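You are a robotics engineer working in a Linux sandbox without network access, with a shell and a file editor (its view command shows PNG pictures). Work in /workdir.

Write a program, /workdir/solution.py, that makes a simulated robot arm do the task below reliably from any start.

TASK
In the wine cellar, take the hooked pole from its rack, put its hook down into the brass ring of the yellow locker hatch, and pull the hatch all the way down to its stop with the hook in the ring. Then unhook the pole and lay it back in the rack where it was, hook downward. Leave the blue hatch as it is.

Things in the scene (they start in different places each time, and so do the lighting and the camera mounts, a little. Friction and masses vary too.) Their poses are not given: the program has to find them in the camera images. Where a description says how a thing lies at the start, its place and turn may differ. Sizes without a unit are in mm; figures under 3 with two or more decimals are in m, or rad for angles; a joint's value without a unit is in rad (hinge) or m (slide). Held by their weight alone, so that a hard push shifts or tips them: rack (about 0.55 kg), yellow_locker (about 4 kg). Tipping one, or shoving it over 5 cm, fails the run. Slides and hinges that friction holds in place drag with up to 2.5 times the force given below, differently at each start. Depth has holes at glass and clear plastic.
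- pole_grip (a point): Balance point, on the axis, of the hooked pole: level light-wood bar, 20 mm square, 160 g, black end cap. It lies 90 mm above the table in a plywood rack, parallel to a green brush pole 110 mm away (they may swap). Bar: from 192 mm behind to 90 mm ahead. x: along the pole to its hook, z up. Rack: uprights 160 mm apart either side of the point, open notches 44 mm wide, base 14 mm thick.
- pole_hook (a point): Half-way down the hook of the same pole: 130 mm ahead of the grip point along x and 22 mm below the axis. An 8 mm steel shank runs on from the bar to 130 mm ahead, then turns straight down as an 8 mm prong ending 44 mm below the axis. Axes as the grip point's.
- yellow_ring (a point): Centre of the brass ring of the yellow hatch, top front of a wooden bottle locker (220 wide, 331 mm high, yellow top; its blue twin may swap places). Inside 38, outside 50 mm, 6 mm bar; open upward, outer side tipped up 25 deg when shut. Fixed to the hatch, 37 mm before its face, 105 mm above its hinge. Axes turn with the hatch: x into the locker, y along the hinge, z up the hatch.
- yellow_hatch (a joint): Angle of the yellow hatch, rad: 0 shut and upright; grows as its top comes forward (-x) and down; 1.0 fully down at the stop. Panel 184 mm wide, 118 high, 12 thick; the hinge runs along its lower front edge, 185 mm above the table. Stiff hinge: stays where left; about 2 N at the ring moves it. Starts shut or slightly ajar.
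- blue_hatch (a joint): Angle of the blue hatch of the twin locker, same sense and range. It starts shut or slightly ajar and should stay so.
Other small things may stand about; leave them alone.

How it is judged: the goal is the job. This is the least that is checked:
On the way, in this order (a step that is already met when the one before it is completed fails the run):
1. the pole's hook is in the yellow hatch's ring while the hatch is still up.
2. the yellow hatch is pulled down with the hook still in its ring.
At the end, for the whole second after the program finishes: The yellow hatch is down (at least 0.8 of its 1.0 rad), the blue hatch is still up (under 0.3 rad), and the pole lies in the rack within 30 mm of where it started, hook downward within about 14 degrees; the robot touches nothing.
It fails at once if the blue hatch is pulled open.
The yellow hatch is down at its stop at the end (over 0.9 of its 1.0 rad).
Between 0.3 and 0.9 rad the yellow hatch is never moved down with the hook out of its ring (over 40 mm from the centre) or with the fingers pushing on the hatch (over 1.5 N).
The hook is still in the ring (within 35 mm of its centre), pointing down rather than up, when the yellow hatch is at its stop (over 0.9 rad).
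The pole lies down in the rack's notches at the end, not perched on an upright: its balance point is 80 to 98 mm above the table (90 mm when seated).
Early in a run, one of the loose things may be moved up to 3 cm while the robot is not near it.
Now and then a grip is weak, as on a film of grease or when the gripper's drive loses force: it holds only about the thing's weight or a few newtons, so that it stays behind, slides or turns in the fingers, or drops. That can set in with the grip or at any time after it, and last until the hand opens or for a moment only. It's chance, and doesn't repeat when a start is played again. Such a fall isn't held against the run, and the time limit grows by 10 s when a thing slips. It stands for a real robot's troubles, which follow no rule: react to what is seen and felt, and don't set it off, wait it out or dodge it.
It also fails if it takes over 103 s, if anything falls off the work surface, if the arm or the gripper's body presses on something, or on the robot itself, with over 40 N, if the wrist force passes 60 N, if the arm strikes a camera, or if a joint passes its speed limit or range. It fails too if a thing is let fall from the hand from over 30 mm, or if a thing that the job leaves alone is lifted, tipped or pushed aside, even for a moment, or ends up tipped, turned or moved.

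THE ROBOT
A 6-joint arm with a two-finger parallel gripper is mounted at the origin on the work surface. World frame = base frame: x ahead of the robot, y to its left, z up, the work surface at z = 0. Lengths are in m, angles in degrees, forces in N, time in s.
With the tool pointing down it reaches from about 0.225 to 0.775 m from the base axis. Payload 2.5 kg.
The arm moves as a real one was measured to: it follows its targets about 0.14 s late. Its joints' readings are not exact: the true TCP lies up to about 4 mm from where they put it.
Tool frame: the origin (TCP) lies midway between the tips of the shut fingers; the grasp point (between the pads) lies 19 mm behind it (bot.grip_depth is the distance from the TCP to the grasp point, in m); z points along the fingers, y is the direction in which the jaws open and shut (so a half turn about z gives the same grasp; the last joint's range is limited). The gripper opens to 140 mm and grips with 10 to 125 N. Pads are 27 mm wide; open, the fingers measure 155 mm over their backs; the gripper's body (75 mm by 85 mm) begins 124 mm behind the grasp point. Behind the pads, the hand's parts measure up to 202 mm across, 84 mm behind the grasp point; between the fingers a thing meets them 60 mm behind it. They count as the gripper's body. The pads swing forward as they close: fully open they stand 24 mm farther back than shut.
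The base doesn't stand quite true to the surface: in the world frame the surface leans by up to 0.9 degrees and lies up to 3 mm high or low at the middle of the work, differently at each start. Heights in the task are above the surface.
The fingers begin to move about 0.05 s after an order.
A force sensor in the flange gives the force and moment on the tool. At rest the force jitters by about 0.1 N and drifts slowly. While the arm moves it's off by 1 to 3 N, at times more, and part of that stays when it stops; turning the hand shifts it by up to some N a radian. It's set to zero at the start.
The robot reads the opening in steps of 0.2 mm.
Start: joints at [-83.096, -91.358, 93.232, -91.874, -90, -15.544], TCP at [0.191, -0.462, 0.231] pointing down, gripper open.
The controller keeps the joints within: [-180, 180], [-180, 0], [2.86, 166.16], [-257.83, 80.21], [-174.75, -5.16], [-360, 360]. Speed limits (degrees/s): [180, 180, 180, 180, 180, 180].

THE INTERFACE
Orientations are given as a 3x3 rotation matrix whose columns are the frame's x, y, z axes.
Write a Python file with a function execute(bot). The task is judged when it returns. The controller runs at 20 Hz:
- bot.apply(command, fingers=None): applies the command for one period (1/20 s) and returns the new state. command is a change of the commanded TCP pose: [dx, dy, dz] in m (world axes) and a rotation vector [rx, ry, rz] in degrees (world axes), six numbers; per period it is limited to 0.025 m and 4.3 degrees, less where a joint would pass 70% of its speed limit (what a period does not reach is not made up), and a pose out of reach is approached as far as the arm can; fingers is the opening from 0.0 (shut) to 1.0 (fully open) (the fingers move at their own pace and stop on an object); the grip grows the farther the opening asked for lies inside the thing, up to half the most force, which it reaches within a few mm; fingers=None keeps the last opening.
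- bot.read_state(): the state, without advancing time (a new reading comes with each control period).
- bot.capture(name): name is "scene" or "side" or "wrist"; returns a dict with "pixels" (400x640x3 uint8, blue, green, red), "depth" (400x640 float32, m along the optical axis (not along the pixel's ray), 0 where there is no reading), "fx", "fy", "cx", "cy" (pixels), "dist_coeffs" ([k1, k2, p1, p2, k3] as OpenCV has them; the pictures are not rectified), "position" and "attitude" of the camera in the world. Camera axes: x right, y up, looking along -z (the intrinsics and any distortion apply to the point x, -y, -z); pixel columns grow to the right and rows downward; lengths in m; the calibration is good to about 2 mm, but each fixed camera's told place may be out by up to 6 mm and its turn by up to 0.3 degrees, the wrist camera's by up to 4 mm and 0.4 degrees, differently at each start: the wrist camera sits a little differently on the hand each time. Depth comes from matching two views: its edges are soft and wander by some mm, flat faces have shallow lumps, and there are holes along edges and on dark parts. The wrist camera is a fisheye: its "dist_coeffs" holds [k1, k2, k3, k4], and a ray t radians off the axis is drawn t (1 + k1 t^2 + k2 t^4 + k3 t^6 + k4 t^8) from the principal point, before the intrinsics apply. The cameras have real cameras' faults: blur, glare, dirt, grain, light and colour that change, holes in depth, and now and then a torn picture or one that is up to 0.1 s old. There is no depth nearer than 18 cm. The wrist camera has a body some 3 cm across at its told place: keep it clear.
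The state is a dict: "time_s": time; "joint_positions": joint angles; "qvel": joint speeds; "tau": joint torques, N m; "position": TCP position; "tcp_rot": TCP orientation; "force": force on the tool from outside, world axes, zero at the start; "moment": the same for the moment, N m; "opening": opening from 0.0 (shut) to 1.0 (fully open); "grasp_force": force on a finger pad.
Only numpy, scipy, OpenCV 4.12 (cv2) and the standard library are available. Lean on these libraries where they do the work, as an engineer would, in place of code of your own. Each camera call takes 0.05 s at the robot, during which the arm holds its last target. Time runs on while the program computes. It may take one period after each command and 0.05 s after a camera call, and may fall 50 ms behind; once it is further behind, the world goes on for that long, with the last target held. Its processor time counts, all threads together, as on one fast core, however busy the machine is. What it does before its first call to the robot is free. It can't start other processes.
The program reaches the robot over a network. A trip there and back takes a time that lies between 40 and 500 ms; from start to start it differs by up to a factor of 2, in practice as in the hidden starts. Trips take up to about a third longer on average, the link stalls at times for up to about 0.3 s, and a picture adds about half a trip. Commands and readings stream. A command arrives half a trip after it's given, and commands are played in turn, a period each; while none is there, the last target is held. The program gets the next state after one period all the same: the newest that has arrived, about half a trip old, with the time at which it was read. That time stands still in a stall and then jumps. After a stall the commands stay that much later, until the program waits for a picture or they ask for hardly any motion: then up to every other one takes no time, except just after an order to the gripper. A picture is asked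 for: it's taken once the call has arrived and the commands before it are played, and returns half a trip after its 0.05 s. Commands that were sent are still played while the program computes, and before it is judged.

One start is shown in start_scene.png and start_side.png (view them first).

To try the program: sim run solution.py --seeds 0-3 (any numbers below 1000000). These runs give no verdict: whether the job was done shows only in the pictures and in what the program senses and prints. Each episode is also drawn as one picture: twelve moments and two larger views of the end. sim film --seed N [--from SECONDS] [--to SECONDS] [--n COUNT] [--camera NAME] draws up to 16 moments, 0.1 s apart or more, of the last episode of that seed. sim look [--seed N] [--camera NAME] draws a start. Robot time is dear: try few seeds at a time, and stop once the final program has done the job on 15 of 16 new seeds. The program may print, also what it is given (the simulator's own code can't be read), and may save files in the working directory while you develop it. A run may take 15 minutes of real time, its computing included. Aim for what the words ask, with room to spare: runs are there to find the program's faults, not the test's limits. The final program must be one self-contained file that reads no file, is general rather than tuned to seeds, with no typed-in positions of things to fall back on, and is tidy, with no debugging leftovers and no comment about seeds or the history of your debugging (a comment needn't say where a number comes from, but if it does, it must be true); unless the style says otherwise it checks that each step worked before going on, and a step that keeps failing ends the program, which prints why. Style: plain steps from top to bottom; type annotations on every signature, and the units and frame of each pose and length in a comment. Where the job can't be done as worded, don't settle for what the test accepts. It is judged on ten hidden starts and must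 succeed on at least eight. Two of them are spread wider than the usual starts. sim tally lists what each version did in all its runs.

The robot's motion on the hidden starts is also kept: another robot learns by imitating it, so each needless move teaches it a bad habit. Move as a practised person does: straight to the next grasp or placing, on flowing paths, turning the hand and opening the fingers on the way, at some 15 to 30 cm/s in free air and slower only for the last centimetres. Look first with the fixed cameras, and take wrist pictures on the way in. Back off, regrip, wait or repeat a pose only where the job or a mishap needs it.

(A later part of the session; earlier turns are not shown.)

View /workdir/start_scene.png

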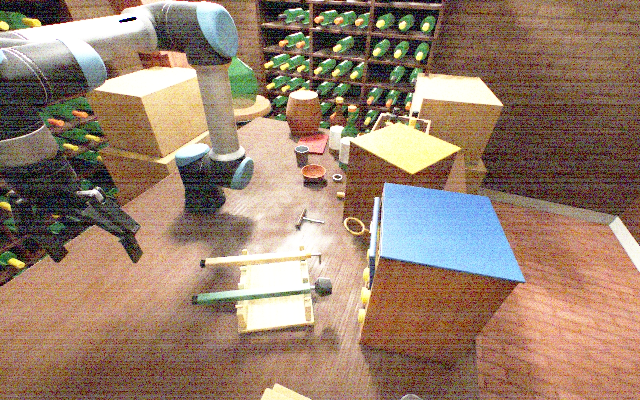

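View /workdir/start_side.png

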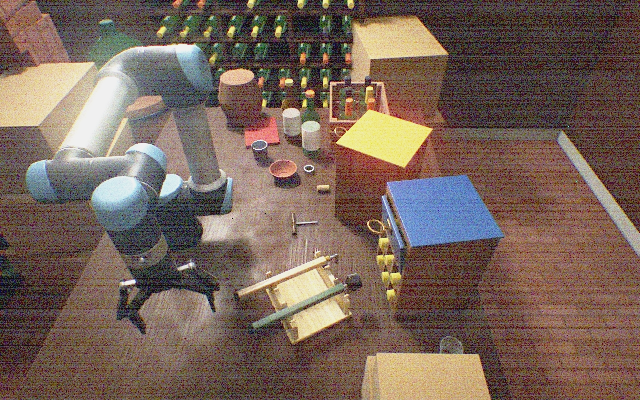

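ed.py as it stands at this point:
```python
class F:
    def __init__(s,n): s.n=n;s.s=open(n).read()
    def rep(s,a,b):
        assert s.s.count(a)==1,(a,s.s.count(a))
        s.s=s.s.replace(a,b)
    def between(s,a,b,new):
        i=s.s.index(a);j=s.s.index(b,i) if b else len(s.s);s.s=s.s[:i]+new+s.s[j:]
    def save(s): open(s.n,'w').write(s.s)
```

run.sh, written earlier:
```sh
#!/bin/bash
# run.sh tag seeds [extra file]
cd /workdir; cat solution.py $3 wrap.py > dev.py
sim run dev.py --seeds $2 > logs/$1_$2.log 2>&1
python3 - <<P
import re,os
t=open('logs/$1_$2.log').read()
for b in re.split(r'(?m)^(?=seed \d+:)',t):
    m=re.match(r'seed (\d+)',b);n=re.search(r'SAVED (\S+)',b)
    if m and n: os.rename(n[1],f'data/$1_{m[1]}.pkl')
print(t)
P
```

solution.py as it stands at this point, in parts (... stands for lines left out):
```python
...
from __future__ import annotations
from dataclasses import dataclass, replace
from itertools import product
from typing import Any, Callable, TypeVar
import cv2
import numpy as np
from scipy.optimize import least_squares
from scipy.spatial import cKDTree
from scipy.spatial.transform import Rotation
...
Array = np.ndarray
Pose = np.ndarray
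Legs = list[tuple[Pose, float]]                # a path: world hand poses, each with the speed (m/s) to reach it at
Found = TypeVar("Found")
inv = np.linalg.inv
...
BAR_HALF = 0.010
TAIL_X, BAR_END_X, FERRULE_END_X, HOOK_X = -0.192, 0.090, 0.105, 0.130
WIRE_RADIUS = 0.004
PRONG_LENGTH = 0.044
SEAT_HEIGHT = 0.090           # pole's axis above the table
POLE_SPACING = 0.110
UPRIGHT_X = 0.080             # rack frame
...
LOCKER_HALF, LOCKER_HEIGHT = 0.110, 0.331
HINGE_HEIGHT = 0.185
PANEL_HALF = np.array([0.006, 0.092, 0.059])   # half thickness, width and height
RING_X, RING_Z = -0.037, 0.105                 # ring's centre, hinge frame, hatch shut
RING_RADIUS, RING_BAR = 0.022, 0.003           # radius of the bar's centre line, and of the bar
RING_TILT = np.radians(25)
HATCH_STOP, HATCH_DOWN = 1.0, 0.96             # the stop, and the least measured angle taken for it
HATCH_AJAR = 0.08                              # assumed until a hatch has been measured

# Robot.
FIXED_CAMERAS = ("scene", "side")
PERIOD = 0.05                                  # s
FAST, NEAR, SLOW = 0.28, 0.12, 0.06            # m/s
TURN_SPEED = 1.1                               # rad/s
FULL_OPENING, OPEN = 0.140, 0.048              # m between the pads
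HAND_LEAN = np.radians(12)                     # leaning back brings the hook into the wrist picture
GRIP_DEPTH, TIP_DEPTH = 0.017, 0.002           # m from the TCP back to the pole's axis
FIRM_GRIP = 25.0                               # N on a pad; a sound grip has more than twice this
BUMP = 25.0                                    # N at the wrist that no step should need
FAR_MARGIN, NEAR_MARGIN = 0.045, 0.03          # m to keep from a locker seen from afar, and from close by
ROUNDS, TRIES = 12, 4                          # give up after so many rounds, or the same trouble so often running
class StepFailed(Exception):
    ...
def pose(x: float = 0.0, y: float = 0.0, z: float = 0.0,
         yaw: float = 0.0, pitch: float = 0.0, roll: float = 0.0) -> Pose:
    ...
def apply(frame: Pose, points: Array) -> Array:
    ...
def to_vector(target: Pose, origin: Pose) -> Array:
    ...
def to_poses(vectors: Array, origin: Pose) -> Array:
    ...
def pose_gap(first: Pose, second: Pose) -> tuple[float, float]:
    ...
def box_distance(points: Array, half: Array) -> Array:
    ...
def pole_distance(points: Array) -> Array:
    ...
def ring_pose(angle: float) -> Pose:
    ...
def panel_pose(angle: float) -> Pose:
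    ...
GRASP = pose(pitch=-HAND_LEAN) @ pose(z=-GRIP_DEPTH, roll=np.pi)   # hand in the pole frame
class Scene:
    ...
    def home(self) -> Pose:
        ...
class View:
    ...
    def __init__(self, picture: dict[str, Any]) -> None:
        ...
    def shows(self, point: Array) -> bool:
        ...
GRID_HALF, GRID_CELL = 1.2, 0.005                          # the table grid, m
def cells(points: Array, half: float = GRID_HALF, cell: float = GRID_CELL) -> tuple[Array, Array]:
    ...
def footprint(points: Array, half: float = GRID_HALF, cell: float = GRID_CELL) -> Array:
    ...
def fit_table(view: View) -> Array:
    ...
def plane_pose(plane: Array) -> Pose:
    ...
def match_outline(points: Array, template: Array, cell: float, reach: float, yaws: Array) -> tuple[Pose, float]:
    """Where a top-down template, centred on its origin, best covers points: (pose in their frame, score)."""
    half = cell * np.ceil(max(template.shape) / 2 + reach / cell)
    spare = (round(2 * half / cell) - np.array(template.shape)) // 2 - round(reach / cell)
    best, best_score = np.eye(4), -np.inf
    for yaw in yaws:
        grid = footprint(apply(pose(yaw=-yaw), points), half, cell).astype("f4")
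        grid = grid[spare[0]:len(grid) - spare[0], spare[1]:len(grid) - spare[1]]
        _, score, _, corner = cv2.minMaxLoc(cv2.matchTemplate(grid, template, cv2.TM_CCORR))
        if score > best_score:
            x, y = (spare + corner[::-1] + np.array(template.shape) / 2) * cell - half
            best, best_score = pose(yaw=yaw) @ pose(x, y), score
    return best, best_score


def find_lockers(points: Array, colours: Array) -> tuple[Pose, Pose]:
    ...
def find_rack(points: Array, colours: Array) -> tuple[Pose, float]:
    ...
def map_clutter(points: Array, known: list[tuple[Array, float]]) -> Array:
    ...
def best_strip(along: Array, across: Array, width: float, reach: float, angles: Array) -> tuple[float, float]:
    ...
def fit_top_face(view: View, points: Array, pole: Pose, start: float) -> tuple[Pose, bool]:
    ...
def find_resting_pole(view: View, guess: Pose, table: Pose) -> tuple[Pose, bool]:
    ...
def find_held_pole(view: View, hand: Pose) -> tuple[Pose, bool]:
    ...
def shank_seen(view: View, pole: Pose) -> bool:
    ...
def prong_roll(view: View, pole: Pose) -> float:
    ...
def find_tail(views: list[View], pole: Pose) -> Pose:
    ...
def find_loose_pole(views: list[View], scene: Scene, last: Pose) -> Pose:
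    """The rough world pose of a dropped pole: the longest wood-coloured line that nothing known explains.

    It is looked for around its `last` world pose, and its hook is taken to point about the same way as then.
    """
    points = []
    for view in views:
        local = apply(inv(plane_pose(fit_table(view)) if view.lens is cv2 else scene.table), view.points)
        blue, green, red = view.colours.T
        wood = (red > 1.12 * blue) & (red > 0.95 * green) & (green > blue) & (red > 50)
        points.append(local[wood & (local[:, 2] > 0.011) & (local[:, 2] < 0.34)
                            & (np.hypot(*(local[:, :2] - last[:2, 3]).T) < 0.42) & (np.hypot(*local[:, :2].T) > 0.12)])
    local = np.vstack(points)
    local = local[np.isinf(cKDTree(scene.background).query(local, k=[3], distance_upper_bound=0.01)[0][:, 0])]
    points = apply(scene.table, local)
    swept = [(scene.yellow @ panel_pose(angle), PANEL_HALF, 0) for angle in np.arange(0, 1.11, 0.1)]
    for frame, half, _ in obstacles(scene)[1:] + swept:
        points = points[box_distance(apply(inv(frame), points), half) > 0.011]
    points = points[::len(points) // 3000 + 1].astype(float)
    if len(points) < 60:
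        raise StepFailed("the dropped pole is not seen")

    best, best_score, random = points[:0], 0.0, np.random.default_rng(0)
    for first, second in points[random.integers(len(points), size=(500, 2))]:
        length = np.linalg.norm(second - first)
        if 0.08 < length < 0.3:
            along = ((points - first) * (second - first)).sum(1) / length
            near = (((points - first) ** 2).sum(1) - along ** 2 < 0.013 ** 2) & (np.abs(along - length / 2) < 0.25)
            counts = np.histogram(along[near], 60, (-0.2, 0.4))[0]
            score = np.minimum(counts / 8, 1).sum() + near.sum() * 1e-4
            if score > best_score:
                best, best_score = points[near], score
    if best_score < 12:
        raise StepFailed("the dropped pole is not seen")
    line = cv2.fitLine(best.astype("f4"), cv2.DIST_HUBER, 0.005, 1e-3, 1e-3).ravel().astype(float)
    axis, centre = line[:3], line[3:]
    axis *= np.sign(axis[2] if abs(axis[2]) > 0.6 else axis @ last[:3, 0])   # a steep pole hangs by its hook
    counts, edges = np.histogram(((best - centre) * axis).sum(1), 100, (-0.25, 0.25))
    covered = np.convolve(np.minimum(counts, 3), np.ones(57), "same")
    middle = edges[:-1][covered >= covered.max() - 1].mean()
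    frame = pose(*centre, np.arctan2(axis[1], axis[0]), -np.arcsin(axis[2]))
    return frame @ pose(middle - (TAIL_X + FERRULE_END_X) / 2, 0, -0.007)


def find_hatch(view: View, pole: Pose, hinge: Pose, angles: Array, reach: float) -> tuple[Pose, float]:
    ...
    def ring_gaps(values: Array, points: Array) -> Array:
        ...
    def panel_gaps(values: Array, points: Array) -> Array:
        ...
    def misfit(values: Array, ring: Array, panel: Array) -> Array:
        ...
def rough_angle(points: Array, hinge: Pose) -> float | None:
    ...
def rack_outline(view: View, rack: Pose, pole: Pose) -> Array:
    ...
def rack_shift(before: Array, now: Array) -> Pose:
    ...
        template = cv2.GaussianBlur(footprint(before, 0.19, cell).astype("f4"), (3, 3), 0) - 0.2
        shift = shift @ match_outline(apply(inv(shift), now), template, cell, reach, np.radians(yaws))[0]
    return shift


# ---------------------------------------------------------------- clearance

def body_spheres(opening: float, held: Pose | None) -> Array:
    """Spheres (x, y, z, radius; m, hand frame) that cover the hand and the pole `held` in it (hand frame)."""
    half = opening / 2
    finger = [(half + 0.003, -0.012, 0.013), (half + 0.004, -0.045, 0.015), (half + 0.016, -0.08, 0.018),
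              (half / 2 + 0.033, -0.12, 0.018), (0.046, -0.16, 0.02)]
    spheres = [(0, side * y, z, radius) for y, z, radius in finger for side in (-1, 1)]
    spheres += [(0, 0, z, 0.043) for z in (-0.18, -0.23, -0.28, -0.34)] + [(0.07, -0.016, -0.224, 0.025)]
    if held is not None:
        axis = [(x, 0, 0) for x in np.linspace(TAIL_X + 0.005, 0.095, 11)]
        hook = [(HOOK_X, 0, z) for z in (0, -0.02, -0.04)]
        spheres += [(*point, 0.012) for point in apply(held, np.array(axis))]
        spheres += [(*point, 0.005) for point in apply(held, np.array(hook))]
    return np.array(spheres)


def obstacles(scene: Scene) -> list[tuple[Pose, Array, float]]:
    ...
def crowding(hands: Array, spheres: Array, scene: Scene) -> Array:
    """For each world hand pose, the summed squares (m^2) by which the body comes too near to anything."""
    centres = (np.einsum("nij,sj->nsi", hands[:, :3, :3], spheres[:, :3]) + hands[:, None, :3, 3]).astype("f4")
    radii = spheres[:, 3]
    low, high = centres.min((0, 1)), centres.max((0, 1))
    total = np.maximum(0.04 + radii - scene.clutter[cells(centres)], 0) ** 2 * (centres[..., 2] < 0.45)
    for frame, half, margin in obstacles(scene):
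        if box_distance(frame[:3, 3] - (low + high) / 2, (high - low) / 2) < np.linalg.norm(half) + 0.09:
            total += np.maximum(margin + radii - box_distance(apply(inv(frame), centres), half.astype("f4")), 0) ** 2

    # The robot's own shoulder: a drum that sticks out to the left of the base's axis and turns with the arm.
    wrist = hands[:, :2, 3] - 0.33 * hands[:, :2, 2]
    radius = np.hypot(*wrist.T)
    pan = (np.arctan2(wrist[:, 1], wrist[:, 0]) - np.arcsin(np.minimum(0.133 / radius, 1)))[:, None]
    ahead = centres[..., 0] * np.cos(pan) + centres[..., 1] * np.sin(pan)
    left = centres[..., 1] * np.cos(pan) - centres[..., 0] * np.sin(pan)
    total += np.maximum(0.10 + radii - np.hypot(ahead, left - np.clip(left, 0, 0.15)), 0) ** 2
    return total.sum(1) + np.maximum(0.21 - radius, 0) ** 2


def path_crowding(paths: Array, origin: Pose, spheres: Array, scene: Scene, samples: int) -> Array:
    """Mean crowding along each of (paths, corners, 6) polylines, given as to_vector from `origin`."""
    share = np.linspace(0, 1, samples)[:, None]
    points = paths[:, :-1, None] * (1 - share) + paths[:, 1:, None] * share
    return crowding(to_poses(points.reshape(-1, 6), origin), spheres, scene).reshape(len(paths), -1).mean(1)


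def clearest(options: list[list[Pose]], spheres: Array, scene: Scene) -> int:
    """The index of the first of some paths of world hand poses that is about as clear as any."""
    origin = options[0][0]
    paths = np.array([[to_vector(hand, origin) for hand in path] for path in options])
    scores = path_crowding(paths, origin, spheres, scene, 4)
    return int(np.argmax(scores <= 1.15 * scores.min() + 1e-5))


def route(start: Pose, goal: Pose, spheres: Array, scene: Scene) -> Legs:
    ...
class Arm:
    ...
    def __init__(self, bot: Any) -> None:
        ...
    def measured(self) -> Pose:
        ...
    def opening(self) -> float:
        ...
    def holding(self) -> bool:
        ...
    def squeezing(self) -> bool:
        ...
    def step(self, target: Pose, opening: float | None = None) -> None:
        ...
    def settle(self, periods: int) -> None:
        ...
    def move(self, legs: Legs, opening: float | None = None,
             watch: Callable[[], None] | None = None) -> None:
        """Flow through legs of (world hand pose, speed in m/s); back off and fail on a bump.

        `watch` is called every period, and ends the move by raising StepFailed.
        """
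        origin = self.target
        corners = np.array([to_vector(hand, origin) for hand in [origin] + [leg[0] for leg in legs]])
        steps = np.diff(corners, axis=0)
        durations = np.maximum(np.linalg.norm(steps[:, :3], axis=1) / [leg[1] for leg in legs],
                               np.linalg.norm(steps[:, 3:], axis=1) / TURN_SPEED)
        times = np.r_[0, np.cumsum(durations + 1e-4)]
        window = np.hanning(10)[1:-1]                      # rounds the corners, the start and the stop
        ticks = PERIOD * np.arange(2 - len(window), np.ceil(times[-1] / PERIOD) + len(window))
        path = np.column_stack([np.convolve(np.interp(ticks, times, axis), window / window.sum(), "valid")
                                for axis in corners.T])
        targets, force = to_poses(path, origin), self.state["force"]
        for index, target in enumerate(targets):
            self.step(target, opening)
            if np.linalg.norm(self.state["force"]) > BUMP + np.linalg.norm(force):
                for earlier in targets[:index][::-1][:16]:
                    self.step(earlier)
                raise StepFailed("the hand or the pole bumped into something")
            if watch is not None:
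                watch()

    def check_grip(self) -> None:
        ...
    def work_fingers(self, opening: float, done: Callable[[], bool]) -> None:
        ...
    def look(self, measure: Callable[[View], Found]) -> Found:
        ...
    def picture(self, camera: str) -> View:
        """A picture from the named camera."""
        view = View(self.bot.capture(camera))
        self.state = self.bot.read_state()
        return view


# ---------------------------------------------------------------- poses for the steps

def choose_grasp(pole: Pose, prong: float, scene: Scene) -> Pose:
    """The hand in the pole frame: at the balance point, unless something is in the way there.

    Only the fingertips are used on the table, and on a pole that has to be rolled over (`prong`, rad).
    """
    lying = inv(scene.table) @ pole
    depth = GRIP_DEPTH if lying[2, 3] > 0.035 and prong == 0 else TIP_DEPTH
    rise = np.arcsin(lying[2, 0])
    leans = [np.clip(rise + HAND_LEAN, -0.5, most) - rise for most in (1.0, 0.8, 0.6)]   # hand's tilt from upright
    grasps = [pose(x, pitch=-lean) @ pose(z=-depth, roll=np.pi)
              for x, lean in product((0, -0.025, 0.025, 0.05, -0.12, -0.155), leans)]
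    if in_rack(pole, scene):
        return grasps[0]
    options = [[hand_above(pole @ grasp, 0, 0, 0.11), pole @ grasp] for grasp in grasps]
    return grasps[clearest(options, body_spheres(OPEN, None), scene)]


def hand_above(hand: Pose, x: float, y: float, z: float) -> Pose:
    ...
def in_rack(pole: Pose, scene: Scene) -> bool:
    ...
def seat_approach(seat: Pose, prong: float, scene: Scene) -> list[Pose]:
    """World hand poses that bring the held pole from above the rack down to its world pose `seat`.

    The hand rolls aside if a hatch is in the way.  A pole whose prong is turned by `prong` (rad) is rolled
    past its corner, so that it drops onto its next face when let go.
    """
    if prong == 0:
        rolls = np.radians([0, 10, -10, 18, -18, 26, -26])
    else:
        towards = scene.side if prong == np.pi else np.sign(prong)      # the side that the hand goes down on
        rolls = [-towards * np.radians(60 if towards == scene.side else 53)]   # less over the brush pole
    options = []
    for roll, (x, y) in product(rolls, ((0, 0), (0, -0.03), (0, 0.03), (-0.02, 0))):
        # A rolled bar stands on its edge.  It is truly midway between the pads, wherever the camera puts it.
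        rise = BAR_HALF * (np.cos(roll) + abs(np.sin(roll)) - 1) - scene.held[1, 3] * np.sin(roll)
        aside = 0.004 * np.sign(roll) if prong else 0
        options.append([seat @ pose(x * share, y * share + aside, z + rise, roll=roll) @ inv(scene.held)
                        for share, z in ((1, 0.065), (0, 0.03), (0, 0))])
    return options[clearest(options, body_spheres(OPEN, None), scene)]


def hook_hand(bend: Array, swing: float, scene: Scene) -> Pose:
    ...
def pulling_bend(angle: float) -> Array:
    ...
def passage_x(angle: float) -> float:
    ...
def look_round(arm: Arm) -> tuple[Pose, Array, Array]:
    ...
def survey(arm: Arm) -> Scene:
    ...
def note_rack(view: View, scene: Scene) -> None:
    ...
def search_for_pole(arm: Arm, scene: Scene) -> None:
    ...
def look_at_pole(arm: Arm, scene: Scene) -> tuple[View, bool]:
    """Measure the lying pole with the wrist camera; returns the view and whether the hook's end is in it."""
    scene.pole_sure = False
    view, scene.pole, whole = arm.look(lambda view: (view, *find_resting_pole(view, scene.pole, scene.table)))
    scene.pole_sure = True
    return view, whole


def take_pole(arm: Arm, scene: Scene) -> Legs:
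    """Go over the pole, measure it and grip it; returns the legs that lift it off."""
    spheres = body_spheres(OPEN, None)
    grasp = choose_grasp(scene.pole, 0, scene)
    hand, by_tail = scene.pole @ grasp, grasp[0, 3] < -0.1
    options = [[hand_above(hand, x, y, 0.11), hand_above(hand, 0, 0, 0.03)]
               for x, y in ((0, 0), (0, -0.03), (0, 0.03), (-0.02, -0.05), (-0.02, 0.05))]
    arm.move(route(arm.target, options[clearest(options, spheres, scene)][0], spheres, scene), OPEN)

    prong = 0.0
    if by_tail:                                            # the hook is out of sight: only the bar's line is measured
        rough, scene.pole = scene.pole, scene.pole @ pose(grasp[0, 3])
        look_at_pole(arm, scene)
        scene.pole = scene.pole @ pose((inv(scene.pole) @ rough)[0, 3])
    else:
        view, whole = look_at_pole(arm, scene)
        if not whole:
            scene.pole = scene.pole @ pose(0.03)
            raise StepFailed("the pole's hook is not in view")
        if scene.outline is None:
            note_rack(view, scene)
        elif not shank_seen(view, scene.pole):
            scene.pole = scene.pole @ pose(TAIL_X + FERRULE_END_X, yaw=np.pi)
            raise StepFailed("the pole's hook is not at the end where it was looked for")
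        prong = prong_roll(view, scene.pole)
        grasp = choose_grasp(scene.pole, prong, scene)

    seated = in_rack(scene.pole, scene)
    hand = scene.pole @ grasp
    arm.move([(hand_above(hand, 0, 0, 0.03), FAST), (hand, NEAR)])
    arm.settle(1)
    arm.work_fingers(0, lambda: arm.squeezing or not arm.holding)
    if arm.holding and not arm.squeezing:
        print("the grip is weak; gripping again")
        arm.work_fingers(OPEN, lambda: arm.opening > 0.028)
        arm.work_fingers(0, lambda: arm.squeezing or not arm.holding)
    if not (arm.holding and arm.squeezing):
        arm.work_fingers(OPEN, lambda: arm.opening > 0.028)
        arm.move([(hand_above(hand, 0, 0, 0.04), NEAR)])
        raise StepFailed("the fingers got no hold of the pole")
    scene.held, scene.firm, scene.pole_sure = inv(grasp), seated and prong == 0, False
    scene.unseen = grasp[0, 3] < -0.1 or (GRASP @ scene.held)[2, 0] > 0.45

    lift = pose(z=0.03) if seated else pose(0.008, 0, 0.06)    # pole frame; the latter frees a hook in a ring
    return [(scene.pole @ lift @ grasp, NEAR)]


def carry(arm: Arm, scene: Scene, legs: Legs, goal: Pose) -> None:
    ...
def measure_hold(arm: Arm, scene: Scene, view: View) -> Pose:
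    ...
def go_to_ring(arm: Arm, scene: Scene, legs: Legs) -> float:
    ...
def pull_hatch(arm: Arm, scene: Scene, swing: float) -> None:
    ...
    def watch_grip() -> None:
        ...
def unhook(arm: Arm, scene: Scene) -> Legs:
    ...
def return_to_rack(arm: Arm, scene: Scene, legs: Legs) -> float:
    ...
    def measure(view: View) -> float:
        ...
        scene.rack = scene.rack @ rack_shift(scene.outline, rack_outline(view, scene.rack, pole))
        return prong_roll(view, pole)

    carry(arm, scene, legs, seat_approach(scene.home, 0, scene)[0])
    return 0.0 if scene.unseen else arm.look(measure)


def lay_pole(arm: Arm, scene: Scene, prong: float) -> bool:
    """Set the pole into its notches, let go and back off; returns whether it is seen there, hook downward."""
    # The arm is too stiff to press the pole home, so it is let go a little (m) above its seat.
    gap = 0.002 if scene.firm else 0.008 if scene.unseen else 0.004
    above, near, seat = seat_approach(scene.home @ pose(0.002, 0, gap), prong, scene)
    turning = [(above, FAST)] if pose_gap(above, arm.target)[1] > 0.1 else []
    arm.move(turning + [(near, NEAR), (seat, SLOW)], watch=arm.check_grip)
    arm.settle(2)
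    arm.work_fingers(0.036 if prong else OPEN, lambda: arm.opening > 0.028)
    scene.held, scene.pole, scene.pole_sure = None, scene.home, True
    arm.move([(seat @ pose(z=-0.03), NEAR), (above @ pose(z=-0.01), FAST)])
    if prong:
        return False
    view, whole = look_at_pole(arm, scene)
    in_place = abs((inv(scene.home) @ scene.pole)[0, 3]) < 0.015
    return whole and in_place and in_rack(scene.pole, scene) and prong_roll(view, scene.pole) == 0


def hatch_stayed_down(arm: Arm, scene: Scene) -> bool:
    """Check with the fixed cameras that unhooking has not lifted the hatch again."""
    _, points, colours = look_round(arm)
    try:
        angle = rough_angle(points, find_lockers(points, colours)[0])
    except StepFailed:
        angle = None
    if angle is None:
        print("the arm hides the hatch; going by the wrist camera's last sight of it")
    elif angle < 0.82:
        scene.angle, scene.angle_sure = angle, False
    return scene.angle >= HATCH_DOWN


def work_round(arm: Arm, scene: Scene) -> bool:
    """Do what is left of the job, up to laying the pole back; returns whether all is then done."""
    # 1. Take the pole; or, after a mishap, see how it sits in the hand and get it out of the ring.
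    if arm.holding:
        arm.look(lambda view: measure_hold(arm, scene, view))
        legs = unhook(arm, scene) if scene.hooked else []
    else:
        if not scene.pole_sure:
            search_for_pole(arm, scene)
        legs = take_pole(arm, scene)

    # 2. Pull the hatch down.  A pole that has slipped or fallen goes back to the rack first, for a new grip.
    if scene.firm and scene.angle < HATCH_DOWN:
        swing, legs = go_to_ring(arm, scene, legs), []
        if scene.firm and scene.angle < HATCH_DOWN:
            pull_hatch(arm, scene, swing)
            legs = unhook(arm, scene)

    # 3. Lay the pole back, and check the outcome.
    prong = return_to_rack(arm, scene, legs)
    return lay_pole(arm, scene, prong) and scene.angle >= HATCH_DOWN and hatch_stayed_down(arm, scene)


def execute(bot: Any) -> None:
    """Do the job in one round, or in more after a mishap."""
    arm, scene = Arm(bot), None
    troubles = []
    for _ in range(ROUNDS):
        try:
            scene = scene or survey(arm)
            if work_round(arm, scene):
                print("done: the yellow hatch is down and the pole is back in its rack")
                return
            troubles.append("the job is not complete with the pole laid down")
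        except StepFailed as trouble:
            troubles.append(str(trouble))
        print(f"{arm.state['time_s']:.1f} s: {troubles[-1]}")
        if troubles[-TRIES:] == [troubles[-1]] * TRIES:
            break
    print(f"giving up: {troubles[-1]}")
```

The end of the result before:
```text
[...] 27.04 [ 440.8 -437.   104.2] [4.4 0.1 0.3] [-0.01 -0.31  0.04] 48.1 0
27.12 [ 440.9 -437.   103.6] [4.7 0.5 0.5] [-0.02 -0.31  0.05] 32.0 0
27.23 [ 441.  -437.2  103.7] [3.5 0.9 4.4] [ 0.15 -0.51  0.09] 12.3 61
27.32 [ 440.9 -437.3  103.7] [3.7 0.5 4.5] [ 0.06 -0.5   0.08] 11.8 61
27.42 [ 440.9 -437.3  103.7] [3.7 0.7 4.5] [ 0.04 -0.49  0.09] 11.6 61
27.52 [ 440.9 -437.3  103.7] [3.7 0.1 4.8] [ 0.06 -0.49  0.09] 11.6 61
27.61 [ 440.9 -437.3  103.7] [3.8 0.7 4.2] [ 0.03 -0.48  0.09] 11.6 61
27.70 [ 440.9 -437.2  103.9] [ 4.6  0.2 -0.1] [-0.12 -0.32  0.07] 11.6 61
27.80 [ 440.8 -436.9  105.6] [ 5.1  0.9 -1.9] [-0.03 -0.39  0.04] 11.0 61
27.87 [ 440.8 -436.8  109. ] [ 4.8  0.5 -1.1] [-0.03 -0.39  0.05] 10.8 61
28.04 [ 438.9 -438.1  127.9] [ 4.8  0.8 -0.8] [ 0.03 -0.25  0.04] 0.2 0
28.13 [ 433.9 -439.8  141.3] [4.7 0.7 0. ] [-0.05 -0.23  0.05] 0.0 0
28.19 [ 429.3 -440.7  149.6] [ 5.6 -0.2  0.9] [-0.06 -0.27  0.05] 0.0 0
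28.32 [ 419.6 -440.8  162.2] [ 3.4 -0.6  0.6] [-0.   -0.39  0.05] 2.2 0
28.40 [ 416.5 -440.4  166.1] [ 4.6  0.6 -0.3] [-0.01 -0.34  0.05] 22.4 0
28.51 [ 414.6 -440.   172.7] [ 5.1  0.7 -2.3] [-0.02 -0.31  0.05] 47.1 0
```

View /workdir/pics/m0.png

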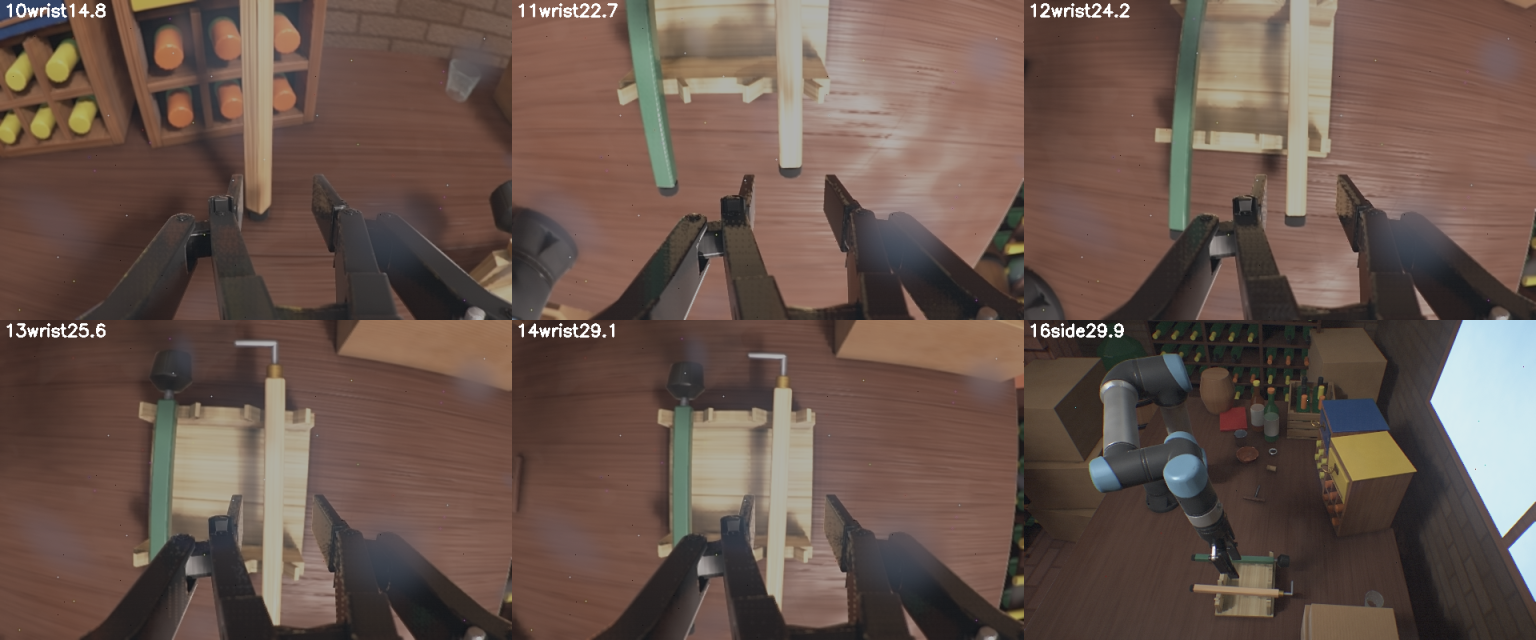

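```bash
cd /workdir; python3 - <<'E'
import pickle,numpy as np,glob
from scipy.spatial.transform import Rotation as R
np.set_printoptions(precision=1,suppress=True,linewidth=220)
for f in ['b_0','b_1','b_3','b_4','b_5','b_10','w_7','j_8']:
    d=pickle.load(open(f'data/{f}.pkl','rb'));P=d['s0']['position']+np.cumsum([l[0][:3] for l in d['log']],0)
    print(f,[(round(float(np.linalg.norm(st['position']-P[n-1])*1e3),1),round(float(np.abs(st['qvel']).max()),1)) for t,p,n,st in d['pics'] if n and 'wrist' in t])
E
python3 - <<'E'
from ed import F
f=F('solution.py')
f.rep('''    points = apply(scene.table, local)
''','''    points = apply(scene.table, local[scene.clutter[cells(local)] > 0.03])
''')
f.between("            near = (((points - first)","            if score > best_score",'''            off = np.where(np.abs(along - length / 2) < 0.25, ((points - first) ** 2).sum(1) - along ** 2, np.inf)
            near = off < 0.013 ** 2
            on, around = (np.histogram(along[band], 60, (-0.2, 0.4))[0]
                          for band in (near, (off > 0.022 ** 2) & (off < 0.04 ** 2)))
            score = np.minimum(on / 8, 1)[on > 2 * around].sum() + near.sum() * 1e-4
''')
f.rep("def clearest(options: list[list[Pose]], spheres: Array, scene: Scene) -> int:","def clearest(options: list[list[Pose]], spheres: Array, scene: Scene, slack: float = 1e-5) -> int:")
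f.rep("is about as clear as any.","is as clear as any, to within `slack` (m^2).")
f.rep("1.15 * scores.min() + 1e-5","1.15 * scores.min() + slack")
f.rep("body_spheres(OPEN, None), scene)]\n\n\ndef hand_above","body_spheres(OPEN, None), scene, 8e-4)]\n\n\ndef hand_above")
f.between("        durations = np.maximum(","        times = ",'''        wrists = wrist_points(to_poses(corners, origin))
        radii = np.sqrt(np.maximum((wrists[:, :2] ** 2).sum(1) - WRIST_OFFSET ** 2, 0.01))
        wrist_speeds = np.minimum(TURN_SPEED * np.minimum(radii[:-1], radii[1:]), 0.4)   # spares the big joints
        durations = np.max([np.linalg.norm(steps[:, :3], axis=1) / [leg[1] for leg in legs],
                            np.linalg.norm(steps[:, 3:], axis=1) / TURN_SPEED,
                            np.linalg.norm(np.diff(wrists, axis=0), axis=1) / wrist_speeds], axis=0)
''')
f.rep("    wrist = hands[:, :2, 3] - 0.33 * hands[:, :2, 2]\n","    wrist = wrist_points(hands)[:, :2]\n")
f.rep("0.133 / radius","WRIST_OFFSET / radius")
f.rep("FULL_OPENING, OPEN =","WRIST_BACK, WRIST_OFFSET = 0.33, 0.133         # m from the TCP back to the wrist, and from that to the arm's plane\nFULL_OPENING, OPEN =")
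f.rep("def body_spheres",'''def wrist_points(hands: Array) -> Array:
    """Where the robot's wrist is (m, world frame) for each of some world hand poses."""
    return hands[:, :3, 3] - WRIST_BACK * hands[:, :3, 2]


def body_spheres''')
f.rep('''        self.state = self.bot.read_state()
        return view
''','''        self.state = self.bot.read_state()
        distance, angle = pose_gap(self.measured, self.target)
        if np.abs(self.state["qvel"]).max() < 1.0 and (distance > 0.002 or angle > 0.01):
            self.target = self.measured                    # at rest elsewhere: the controller has cut a command short
        return view
''')
f.between("def take_pole","    spheres = body_spheres(OPEN, None)",'''def put_away(view: View, scene: Scene) -> bool:
    """Whether the pole just measured in `view` lies in its notches where it started, hook downward."""
    in_place = abs((inv(scene.home) @ scene.pole)[0, 3]) < 0.015
    return in_place and in_rack(scene.pole, scene) and prong_roll(view, scene.pole) == 0


def approach_pole(arm: Arm, scene: Scene) -> tuple[View, Pose]:
    """Go over the pole and measure it; returns the wrist view and the grasp (hand in the pole frame)."""
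''')
f.between("    prong = 0.0\n    if by_tail:","    hand = scene.pole @ grasp\n    arm.move([(hand_above(hand, 0, 0, 0.03), FAST)",'''    if by_tail:                                            # the hook is out of sight: only the bar's line is measured
        rough, scene.pole = scene.pole, scene.pole @ pose(grasp[0, 3])
        view, _ = look_at_pole(arm, scene)
        scene.pole = scene.pole @ pose((inv(scene.pole) @ rough)[0, 3])
        return view, grasp
    view, whole = look_at_pole(arm, scene)
    if not whole:
        scene.pole = scene.pole @ pose(0.03)
        raise StepFailed("the pole's hook is not in view")
    if scene.outline is None:
        note_rack(view, scene)
    elif not shank_seen(view, scene.pole):
        scene.pole = scene.pole @ pose(TAIL_X + FERRULE_END_X, yaw=np.pi)
        raise StepFailed("the pole's hook is not at the end where it was looked for")
    return view, choose_grasp(scene.pole, prong_roll(view, scene.pole), scene)


def grip_pole(arm: Arm, scene: Scene, view: View, grasp: Pose) -> Legs:
    """Grip the pole measured in `view` with `grasp` (hand in the pole frame); returns the legs that lift it."""
    seated = in_rack(scene.pole, scene)
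''')
f.rep("seated and prong == 0, False","seated and prong_roll(view, scene.pole) == 0, False")
f.rep("    scene.held, scene.firm, scene.pole_sure = inv(grasp), seated and prong_roll(view, scene.pole) == 0, False\n","    scene.held, scene.pole_sure = inv(grasp), False\n    scene.firm = seated and prong_roll(view, scene.pole) == 0\n")
f.rep("prong: float) -> bool:\n    \"\"\"Set the pole into its notches, let go and back off; returns whether it is seen there, hook downward.","prong: float) -> None:\n    \"\"\"Set the pole, whose prong is turned by `prong` (rad), into its notches; let go and back off.")
f.between("    if prong:\n        return False","\n\ndef hatch_stayed","")
f.rep("        legs = take_pole(arm, scene)\n",'''        view, grasp = approach_pole(arm, scene)
        if scene.angle >= HATCH_DOWN and put_away(view, scene) and hatch_stayed_down(arm, scene):
            return True
        legs = grip_pole(arm, scene, view, grasp)
''')
f.between("    # 3. Lay the pole back","\n\ndef execute",'''    # 3. Lay the pole back.
    prong = return_to_rack(arm, scene, legs)
    lay_pole(arm, scene, prong)
    if prong or scene.unseen or scene.angle < HATCH_DOWN:
        return False

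    # 4. Check the outcome.
    view, whole = look_at_pole(arm, scene)
    return whole and put_away(view, scene) and hatch_stayed_down(arm, scene)
''')
f.save()
E
cat > t4.py <<'E'
import solution
from solution import *
import pickle,time
np.set_printoptions(precision=3,suppress=True,linewidth=200)
class B:
    def __init__(s,d): s.d=d
    def read_state(s): return s.d['s0']
    def capture(s,n): return [p for t,p,*_ in s.d['pics'] if n in t][0]
pc=solution.path_crowding
def spy(*a): r=pc(*a);print('    ',(r*1e4).round(0));return r
solution.path_crowding=spy
for f,idx in(('j_8',(7,14)),('j_9',(7,)),('y_9',(7,)),('i_4',(5,)),('i_5',(4,))):
    d=pickle.load(open(f'data/{f}.pkl','rb'));arm=Arm(B(d));sc=survey(arm);sc.yellow_margin=.03;sc.angle_sure=False
    for i in idx:
        st=d['pics'][i][3];H=np.eye(4);H[:3,:3]=st['tcp_rot'];H[:3,3]=st['position'];t=time.process_time()
        p=find_loose_pole([View(d['pics'][k][1]) for k in(i,i+1,i+2)],sc,H@inv(GRASP));print(f,d['pics'][i][0],to_vector(p,np.eye(4)),time.process_time()-t)
        print('   grasp',to_vector(choose_grasp(p,0,sc)@pose(roll=np.pi),np.eye(4)))
E
python3 t4.py
```

```text
b_0 [(0.0, 0.1), (0.2, 0.1), (0.5, 0.1), (0.2, 0.1), (0.0, 0.1)]
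b_1 [(0.0, 0.1), (0.1, 0.1), (0.6, 0.0), (0.2, 0.1), (0.0, 0.0)]
b_3 [(0.1, 0.2), (0.2, 0.4), (0.7, 0.2), (0.3, 0.2), (0.0, 0.1)]
b_4 [(0.0, 0.1), (0.4, 0.7), (0.7, 0.1), (0.2, 0.1), (0.0, 0.1)]
b_5 [(0.0, 0.1), (0.2, 0.1), (0.5, 0.1), (0.2, 0.1), (0.0, 0.1)]
b_10 [(0.1, 0.3), (0.4, 0.7), (0.5, 0.1), (0.3, 0.2), (0.0, 0.2)]
w_7 [(0.0, 0.1), (0.2, 0.1), (0.4, 0.1), (0.4, 0.1), (0.2, 0.1), (0.0, 0.1), (0.0, 0.1), (0.2, 0.1), (0.5, 0.1), (0.2, 0.1), (0.0, 0.1)]
j_8 [(0.1, 0.4), (0.2, 0.1), (0.1, 0.3), (0.0, 0.0), (0.6, 1.6), (11.6, 0.7), (12.3, 0.2), (12.3, 0.1), (12.3, 0.1), (11.9, 1.4), (176.9, 0.2), (176.9, 0.1), (219.4, 0.2)]
j_8 7wrist12.0 [ 0.624 -0.078  0.149  0.017 -1.324  0.022] 0.4270308520000001
     [17. 30. 51.  3. 14. 31. 30. 45. 71. 55. 72. 96.  0.  0.  0. 11. 10. 10.]
   grasp [-0.03   0.    -0.016 -0.     0.329  0.   ]
j_8 14wrist29.1 [ 0.441 -0.434  0.095 -0.     0.004  0.04 ] 0.4285661890000001
   grasp [ 0.004  0.    -0.017 -0.    -0.209 -0.   ]
j_9 7wrist12.1 [ 0.713  0.145  0.016 -0.    -0.002 -0.281] 0.24883527900000013
     [585. 585. 585. 532. 532. 532. 414. 414. 414. 233. 233. 233. 181. 181. 181. 106. 106. 106.]
   grasp [-0.155  0.    -0.002 -0.    -0.209 -0.   ]
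y_9 7wrist12.4 [ 0.582  0.22   0.148  0.184 -1.392  0.219] 0.21891636699999983
     [16. 27. 43.  3. 14. 29. 25. 36. 54. 41. 51. 67.  0.  0.  0. 10.  9.  9.]
   grasp [-0.032  0.    -0.016 -0.     0.412  0.   ]
i_4 5wrist11.6 [ 0.605 -0.058  0.014  0.003  0.008 -0.815] 0.31348709500000016
     [121. 121. 121.  89.  89.  89. 145. 145. 145. 188. 188. 188.   1.   1.   1.   1.   1.   1.]
   grasp [-0.12   0.    -0.002 -0.    -0.209 -0.   ]
i_5 4wrist9.2 [ 0.438 -0.139  0.012  0.    -0.013  0.013] 0.2797930380000002
     [1. 1. 1. 1. 1. 1. 1. 1. 1. 1. 1. 1. 1. 1. 1. 1. 1. 1.]
   grasp [ 0.     0.    -0.002 -0.    -0.209 -0.   ]
```

```bash
cd /workdir; echo '[[3,15,9999,20.05,1],[3,15,9999,20.05,1]]' > cases.json; rm -f logs/lock*; time ./run.sh k 8,1 inj.py;  echo '[[2,56,5,24,0],[4,30,5,24,0]]' > cases.json; rm -f logs/lock*; time ./run.sh k 5,10 inj.py
```

```text
seed 8: ran (51.19 s, 2.39 s of it while the program computed)
  peaks (forces smoothed over 0.04 s; joint_speed as a share of its limit): {'wrist_N': 7.42, 'joint_speed': 0.59}
  printed:
    CASE [3, 15, 9999, 20.05, 1]
      look_at_pole True [-5.0, 0.2, -0.2, -0.0, 0.0, 1.1] prong 0.0
      measure_hold 7.8 [0.0, 1.9, -0.6, 0.0, 0.0, -0.0] 63
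      find_hatch [12.1, 5.6, 0.8, -0.0, -0.0, 2.5] 0.074
      go_to_ring swing 0.0 [714.4, -45.5, 186.4, -0.1, 0.3, 15.7]
    INJECT 8.7083 [ 0.55151786 -0.12504668  0.36125712]
    9.5 s: the grip has given way during the pull
    10.5 s: the pole has slipped out of the fingers
      find_loose_pole [626.2, -98.8, 150.5, -10.6, -70.3, -14.9]
      look_at_pole False [224.0, 346.7, 90.4, -28.3, -74.1, -21.8] prong 0.0
    15.3 s: the pole's hook is not in view
      look_at_pole False [220.6, 349.4, 69.6, -28.3, -73.8, -21.8] prong 0.0
    24.5 s: the job is not complete with the pole laid down
      look_at_pole True [-19.5, -1.1, -0.5, -0.0, 0.3, -0.2] prong 1.6
      measure_hold 28.9 [3.5, 2.0, -15.5, 0.0, 0.1, -0.1] 62
      rack_shift [0.0, 0.0, 0.0, 0.0, 0.0, 0.0]
    32.4 s: the job is not complete with the pole laid down
      look_at_pole True [0.0, 5.2, -0.2, 0.0, -0.1, 0.5] prong 0.0
      measure_hold 38.5 [1.5, 2.1, -0.4, 0.0, 0.1, -0.2] 62
      find_hatch [-0.2, -0.0, 0.3, -0.0, -0.0, 0.1] 0.099
      go_to_ring swing 0.0 [714.2, -45.6, 186.6, -0.1, 0.3, 15.8]
      measure_hold 42.3 [1.2, 2.2, -0.3, 0.0, -0.7, -0.4] 63
      find_hatch [1.6, 1.5, -0.0, -0.0, -0.0, -0.0] 0.994
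    the yellow hatch is at 0.99 rad
      measure_hold 45.4 [1.0, 1.7, -0.4, -0.0, 0.1, 0.1] 62
      rack_shift [0.0, 0.0, 0.0, 0.0, 0.0, 0.0]
      look_at_pole True [2.0, -0.1, -0.1, 0.0, 0.0, -0.1] prong 0.0
      rough_angle 1.0
    done: the yellow hatch is down and the pole is back in its rack
    SAVED data/r1799224517575461227.pkl real 126 pics 21
seed 1: stopped at 17.76 s: the arm or the gripper's body pressed on something with over 40 N (17.76 s, 0.79 s of it while the program computed)
  peaks (forces smoothed over 0.04 s; joint_speed as a share of its limit): {'wrist_N': 10.15, 'joint_speed': 0.72}
  printed:
    CASE [3, 15, 9999, 20.05, 1]
      look_at_pole True [-2.6, 7.5, 3.3, 0.0, -0.0, 1.7] prong 0.0
      measure_hold 9.1 [-1.0, 3.9, -0.9, -0.0, -0.0, -0.1] 62
      find_hatch [15.7, -5.4, -0.3, -0.0, 0.0, 0.3] 0.005
      go_to_ring swing 0.0 [582.2, 123.5, 187.3, 0.1, 0.7, 12.5]
    INJECT 10.0583 [0.41580825 0.03565526 0.371757  ]
    10.9 s: the grip has given way during the pull
    12.4 s: the pole has slipped out of the fingers
      find_loose_pole [510.5, 102.6, 156.5, 0.1, -85.7, 0.2]
    SAVED data/r1799224474586869871.pkl real 83 pics 10
seed 1 drawn, picture: /workdir/pics/film_40_1.png
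seed 8 drawn, picture: /workdir/pics/film_40_8.png
2 run

seed 5: ran (53.83 s, 2.49 s of it while the program computed)
  peaks (forces smoothed over 0.04 s; joint_speed as a share of its limit): {'wrist_N': 8.34, 'joint_speed': 0.41}
  printed:
    CASE [2, 56, 5, 24, 0]
      look_at_pole True [4.0, 1.3, 0.3, 0.0, -0.3, 1.1] prong 0.0
    INJECT 7.1083 [ 0.41322069 -0.38779628  0.13239702]
    7.9 s: the pole has slipped out of the fingers
      find_loose_pole [400.1, -156.9, 11.8, 0.0, -0.4, 0.6]
      look_at_pole True [-87.0, 268.2, -80.5, -0.8, -0.2, 15.1] prong 1.6
      measure_hold 17.4 [3.5, -0.0, -15.8, -0.0, -0.0, -0.4] 61
      rack_shift [0.0, 0.0, 0.0, 0.0, 0.0, 0.0]
    21.2 s: the job is not complete with the pole laid down
      look_at_pole True [2.5, -3.9, 0.1, 0.0, -0.2, -0.5] prong -1.6
      measure_hold 26.6 [3.0, 0.1, -15.6, -0.0, -0.2, -0.3] 62
      rack_shift [0.0, 0.0, 0.0, 0.0, 0.0, 0.0]
    30.4 s: the job is not complete with the pole laid down
      look_at_pole True [3.5, -4.4, 0.0, -0.0, -0.2, -1.2] prong 0.0
      measure_hold 38.2 [0.5, -0.3, -0.6, 0.0, -0.0, 0.3] 63
      find_hatch [4.0, 5.8, 0.2, -0.0, 0.0, 0.1] 0.158
      go_to_ring swing 0.0 [630.6, 311.5, 192.0, 0.8, 0.1, 1.2]
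      measure_hold 42.1 [0.7, -0.4, -0.7, -0.0, -0.7, 0.3] 63
      find_hatch [0.9, 1.6, -0.0, -0.0, 0.0, -0.0] 1.001
    the yellow hatch is at 1.00 rad
      measure_hold 47.1 [-0.5, -0.5, -0.7, 0.0, -0.1, 0.3] 63
      rack_shift [0.0, 0.0, 0.0, 0.0, 0.0, 0.0]
      look_at_pole True [2.0, 0.1, -0.1, 0.0, -0.3, 0.4] prong 0.0
      rough_angle 1.0
    done: the yellow hatch is down and the pole is back in its rack
    SAVED data/r1799224997864253294.pkl real 326 pics 18
seed 10: ran (29.82 s, 2.14 s of it while the program computed)
  peaks (forces smoothed over 0.04 s; joint_speed as a share of its limit): {'wrist_N': 8.95, 'joint_speed': 0.57}
  printed:
    CASE [4, 30, 5, 24, 0]
      look_at_pole True [-3.5, 1.4, 0.1, -0.0, 0.1, 1.1] prong 0.0
      measure_hold 7.8 [0.0, 3.1, -0.6, -0.0, 0.1, 0.6] 62
      find_hatch [1.2, -20.7, 0.7, -0.0, -0.0, 1.1] 0.143
      go_to_ring swing 0.0 [699.2, -74.3, 185.0, 0.5, 0.6, 2.9]
      measure_hold 11.6 [-0.5, 3.2, -0.5, 0.0, -0.6, 0.5] 63
      find_hatch [1.9, 0.8, -0.0, 0.0, 0.0, -0.0] 0.995
    the yellow hatch is at 1.00 rad
    INJECT 13.3333 [ 0.40903087 -0.13017197  0.23824138]
    14.8 s: the pole has slipped out of the fingers
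      find_loose_pole [445.4, -175.2, 91.4, -0.6, 2.0, 35.8]
      look_at_pole True [-41.6, -0.8, -1.3, -0.8, 2.3, 0.3] prong 1.6
      measure_hold 21.0 [4.5, 3.8, -15.5, 0.0, 0.0, -0.1] 61
      rack_shift [0.0, 0.0, 0.0, 0.0, 0.0, 0.0]
    25.0 s: the job is not complete with the pole laid down
      look_at_pole True [2.0, 7.1, -0.0, -0.0, 0.2, 1.1] prong 0.0
      rough_angle 1.0
    done: the yellow hatch is down and the pole is back in its rack
    SAVED data/r1799224969916699994.pkl real 298 pics 16
seed 5 drawn, picture: /workdir/pics/film_42_5.png
seed 10 drawn, picture: /workdir/pics/film_42_10.png
2 run


real	4m39.482s
user	0m0.088s
sys	0m0.022s

real	10m4.630s
user	0m0.069s
sys	0m0.113s
```

```bash
cd /workdir; python3 - <<'E'
import pickle,numpy as np,glob
np.set_printoptions(precision=2,suppress=True,linewidth=220)
d=pickle.load(open('data/k_1.pkl','rb'))
for c,f,s in d['log'][-64::6]+d['log'][-1:]: print(round(s['time_s'],1),s['joint_positions'].round(),s['position'],s['position']-.344*s['tcp_rot'][:,2])
for f in sorted(glob.glob('data/[a-z]_*.pkl')):
    d=pickle.load(open(f,'rb'))
    if d['log']: q=np.array([l[2]['joint_positions'] for l in d['log']]);print(f,q.min(0).round(),q.max(0).round())
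E
```

View /workdir/pics/film_40_1.png

```text
11.0 [ -12. -113.  104.  -91.  -85.  -24.] [0.41 0.08 0.3 ] [0.34 0.06 0.63]
12.5 [ -15. -118.  111.  -93.  -85.  -27.] [0.38 0.07 0.27] [0.31 0.06 0.61]
12.9 [ -15. -118.  111.  -93.  -85.  -27.] [0.38 0.07 0.27] [0.31 0.06 0.61]
15.3 [ -15. -117.   98.  -81.  -85.  -28.] [0.37 0.07 0.35] [0.3  0.06 0.69]
15.5 [ -15. -117.   98.  -81.  -85.  -28.] [0.37 0.07 0.35] [0.3  0.06 0.69]
15.8 [ -16. -118.   99.  -82.  -84.  -27.] [0.37 0.07 0.34] [0.3  0.06 0.68]
16.2 [ -16. -125.  113.  -97.  -82.  -25.] [0.38 0.08 0.3 ] [0.26 0.07 0.62]
16.5 [ -15. -130.  126. -112.  -80.  -21.] [0.39 0.09 0.26] [0.23 0.08 0.56]
16.8 [ -14. -133.  136. -126.  -80.  -17.] [0.4  0.1  0.22] [0.21 0.09 0.51]
17.1 [ -12. -134.  144. -139.  -80.  -14.] [0.41 0.11 0.2 ] [0.19 0.1  0.46]
17.4 [  -9. -130.  154. -160.  -82.   -9.] [0.42 0.12 0.16] [0.18 0.11 0.4 ]
17.5 [  -7. -126.  157. -169.  -83.   -7.] [0.43 0.12 0.15] [0.17 0.11 0.38]
data/a_10.pkl [ -83. -101.   66. -119. -109.  -77.] [-14. -71. 118. -66. -78. -16.]
data/a_11.pkl [ -83. -122.   84. -132.  -90.  -78.] [-52. -89. 122. -77. -62. -16.]
data/b_0.pkl [ -83. -114.   81. -120.  -92.  -73.] [-18. -81. 112. -86. -78.  14.]
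data/b_1.pkl [ -83. -126.   90. -126.  -90.  -51.] [-11. -85. 124. -79. -81. -16.]
data/b_10.pkl [ -83. -107.   77. -119.  -90.  -77.] [-29. -90. 118. -84. -78. -16.]
data/b_3.pkl [ -83. -129.   90. -119.  -94.  -74.] [ 25. -73. 121. -83. -77.  18.]
data/b_4.pkl [ -83. -110.   78. -126.  -90.  -47.] [-11. -90. 127. -86. -82.  -0.]
data/b_5.pkl [ -83. -120.   81. -125.  -94.  -50.] [ 26. -78. 118. -86. -81.  24.]
data/i_4.pkl [ -83. -110.   76. -176. -138.  -47.] [-11. -72. 142. -86. -82.  31.]
data/i_5.pkl [ -83. -109.   60. -140.  -90.  -72.] [-26. -49. 137. -52. -57. -16.]
data/j_8.pkl [ -83. -130.    3. -226. -112. -153.] [ -8. -21. 154. -50. -48.   6.]
data/j_9.pkl [ -83. -144.   76. -229. -105. -101.] [ 12. -75. 160. -84. -78.  25.]
data/k_1.pkl [ -83. -134.   90. -169.  -90.  -51.] [ -7. -84. 157. -80. -80.  -7.]
data/k_10.pkl [ -83. -111.   77. -230. -107.  -81.] [-21. -75. 158. -84. -78. -16.]
data/k_5.pkl [ -83. -120.   53. -138.  -94.  -76.] [ 26. -43. 139. -43. -56.  24.]
data/k_8.pkl [ -83. -129.   69. -218. -119.  -69.] [ -1. -65. 152. -82. -69.   9.]
data/w_6.pkl [ -83. -109.   74. -121.  -90.  -64.] [-31. -90. 126. -82. -79. -16.]
data/w_7.pkl [ -83. -114.   78. -114.  -91.  -81.] [  1. -67. 116. -85. -77. -12.]
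data/x_9.pkl [ -83. -115.   76. -119.  -90.  -78.] [  3. -91. 119. -84. -79. -16.]
data/y_8.pkl [ -83. -107.   71. -175. -115.  -67.] [-29. -62. 137. -79. -56. -16.]
data/y_9.pkl [ -83. -123.   76. -181. -119.  -78.] [  3. -77. 141. -84. -72.  -9.]
data/z_8.pkl [ -83. -105.   69. -121.  -91.  -68.] [-29. -72. 109. -81. -79. -16.]
data/z_9.pkl [ -83. -116.   51. -124.  -99. -161.] [132. -52. 125. -83. -77.  38.]
```

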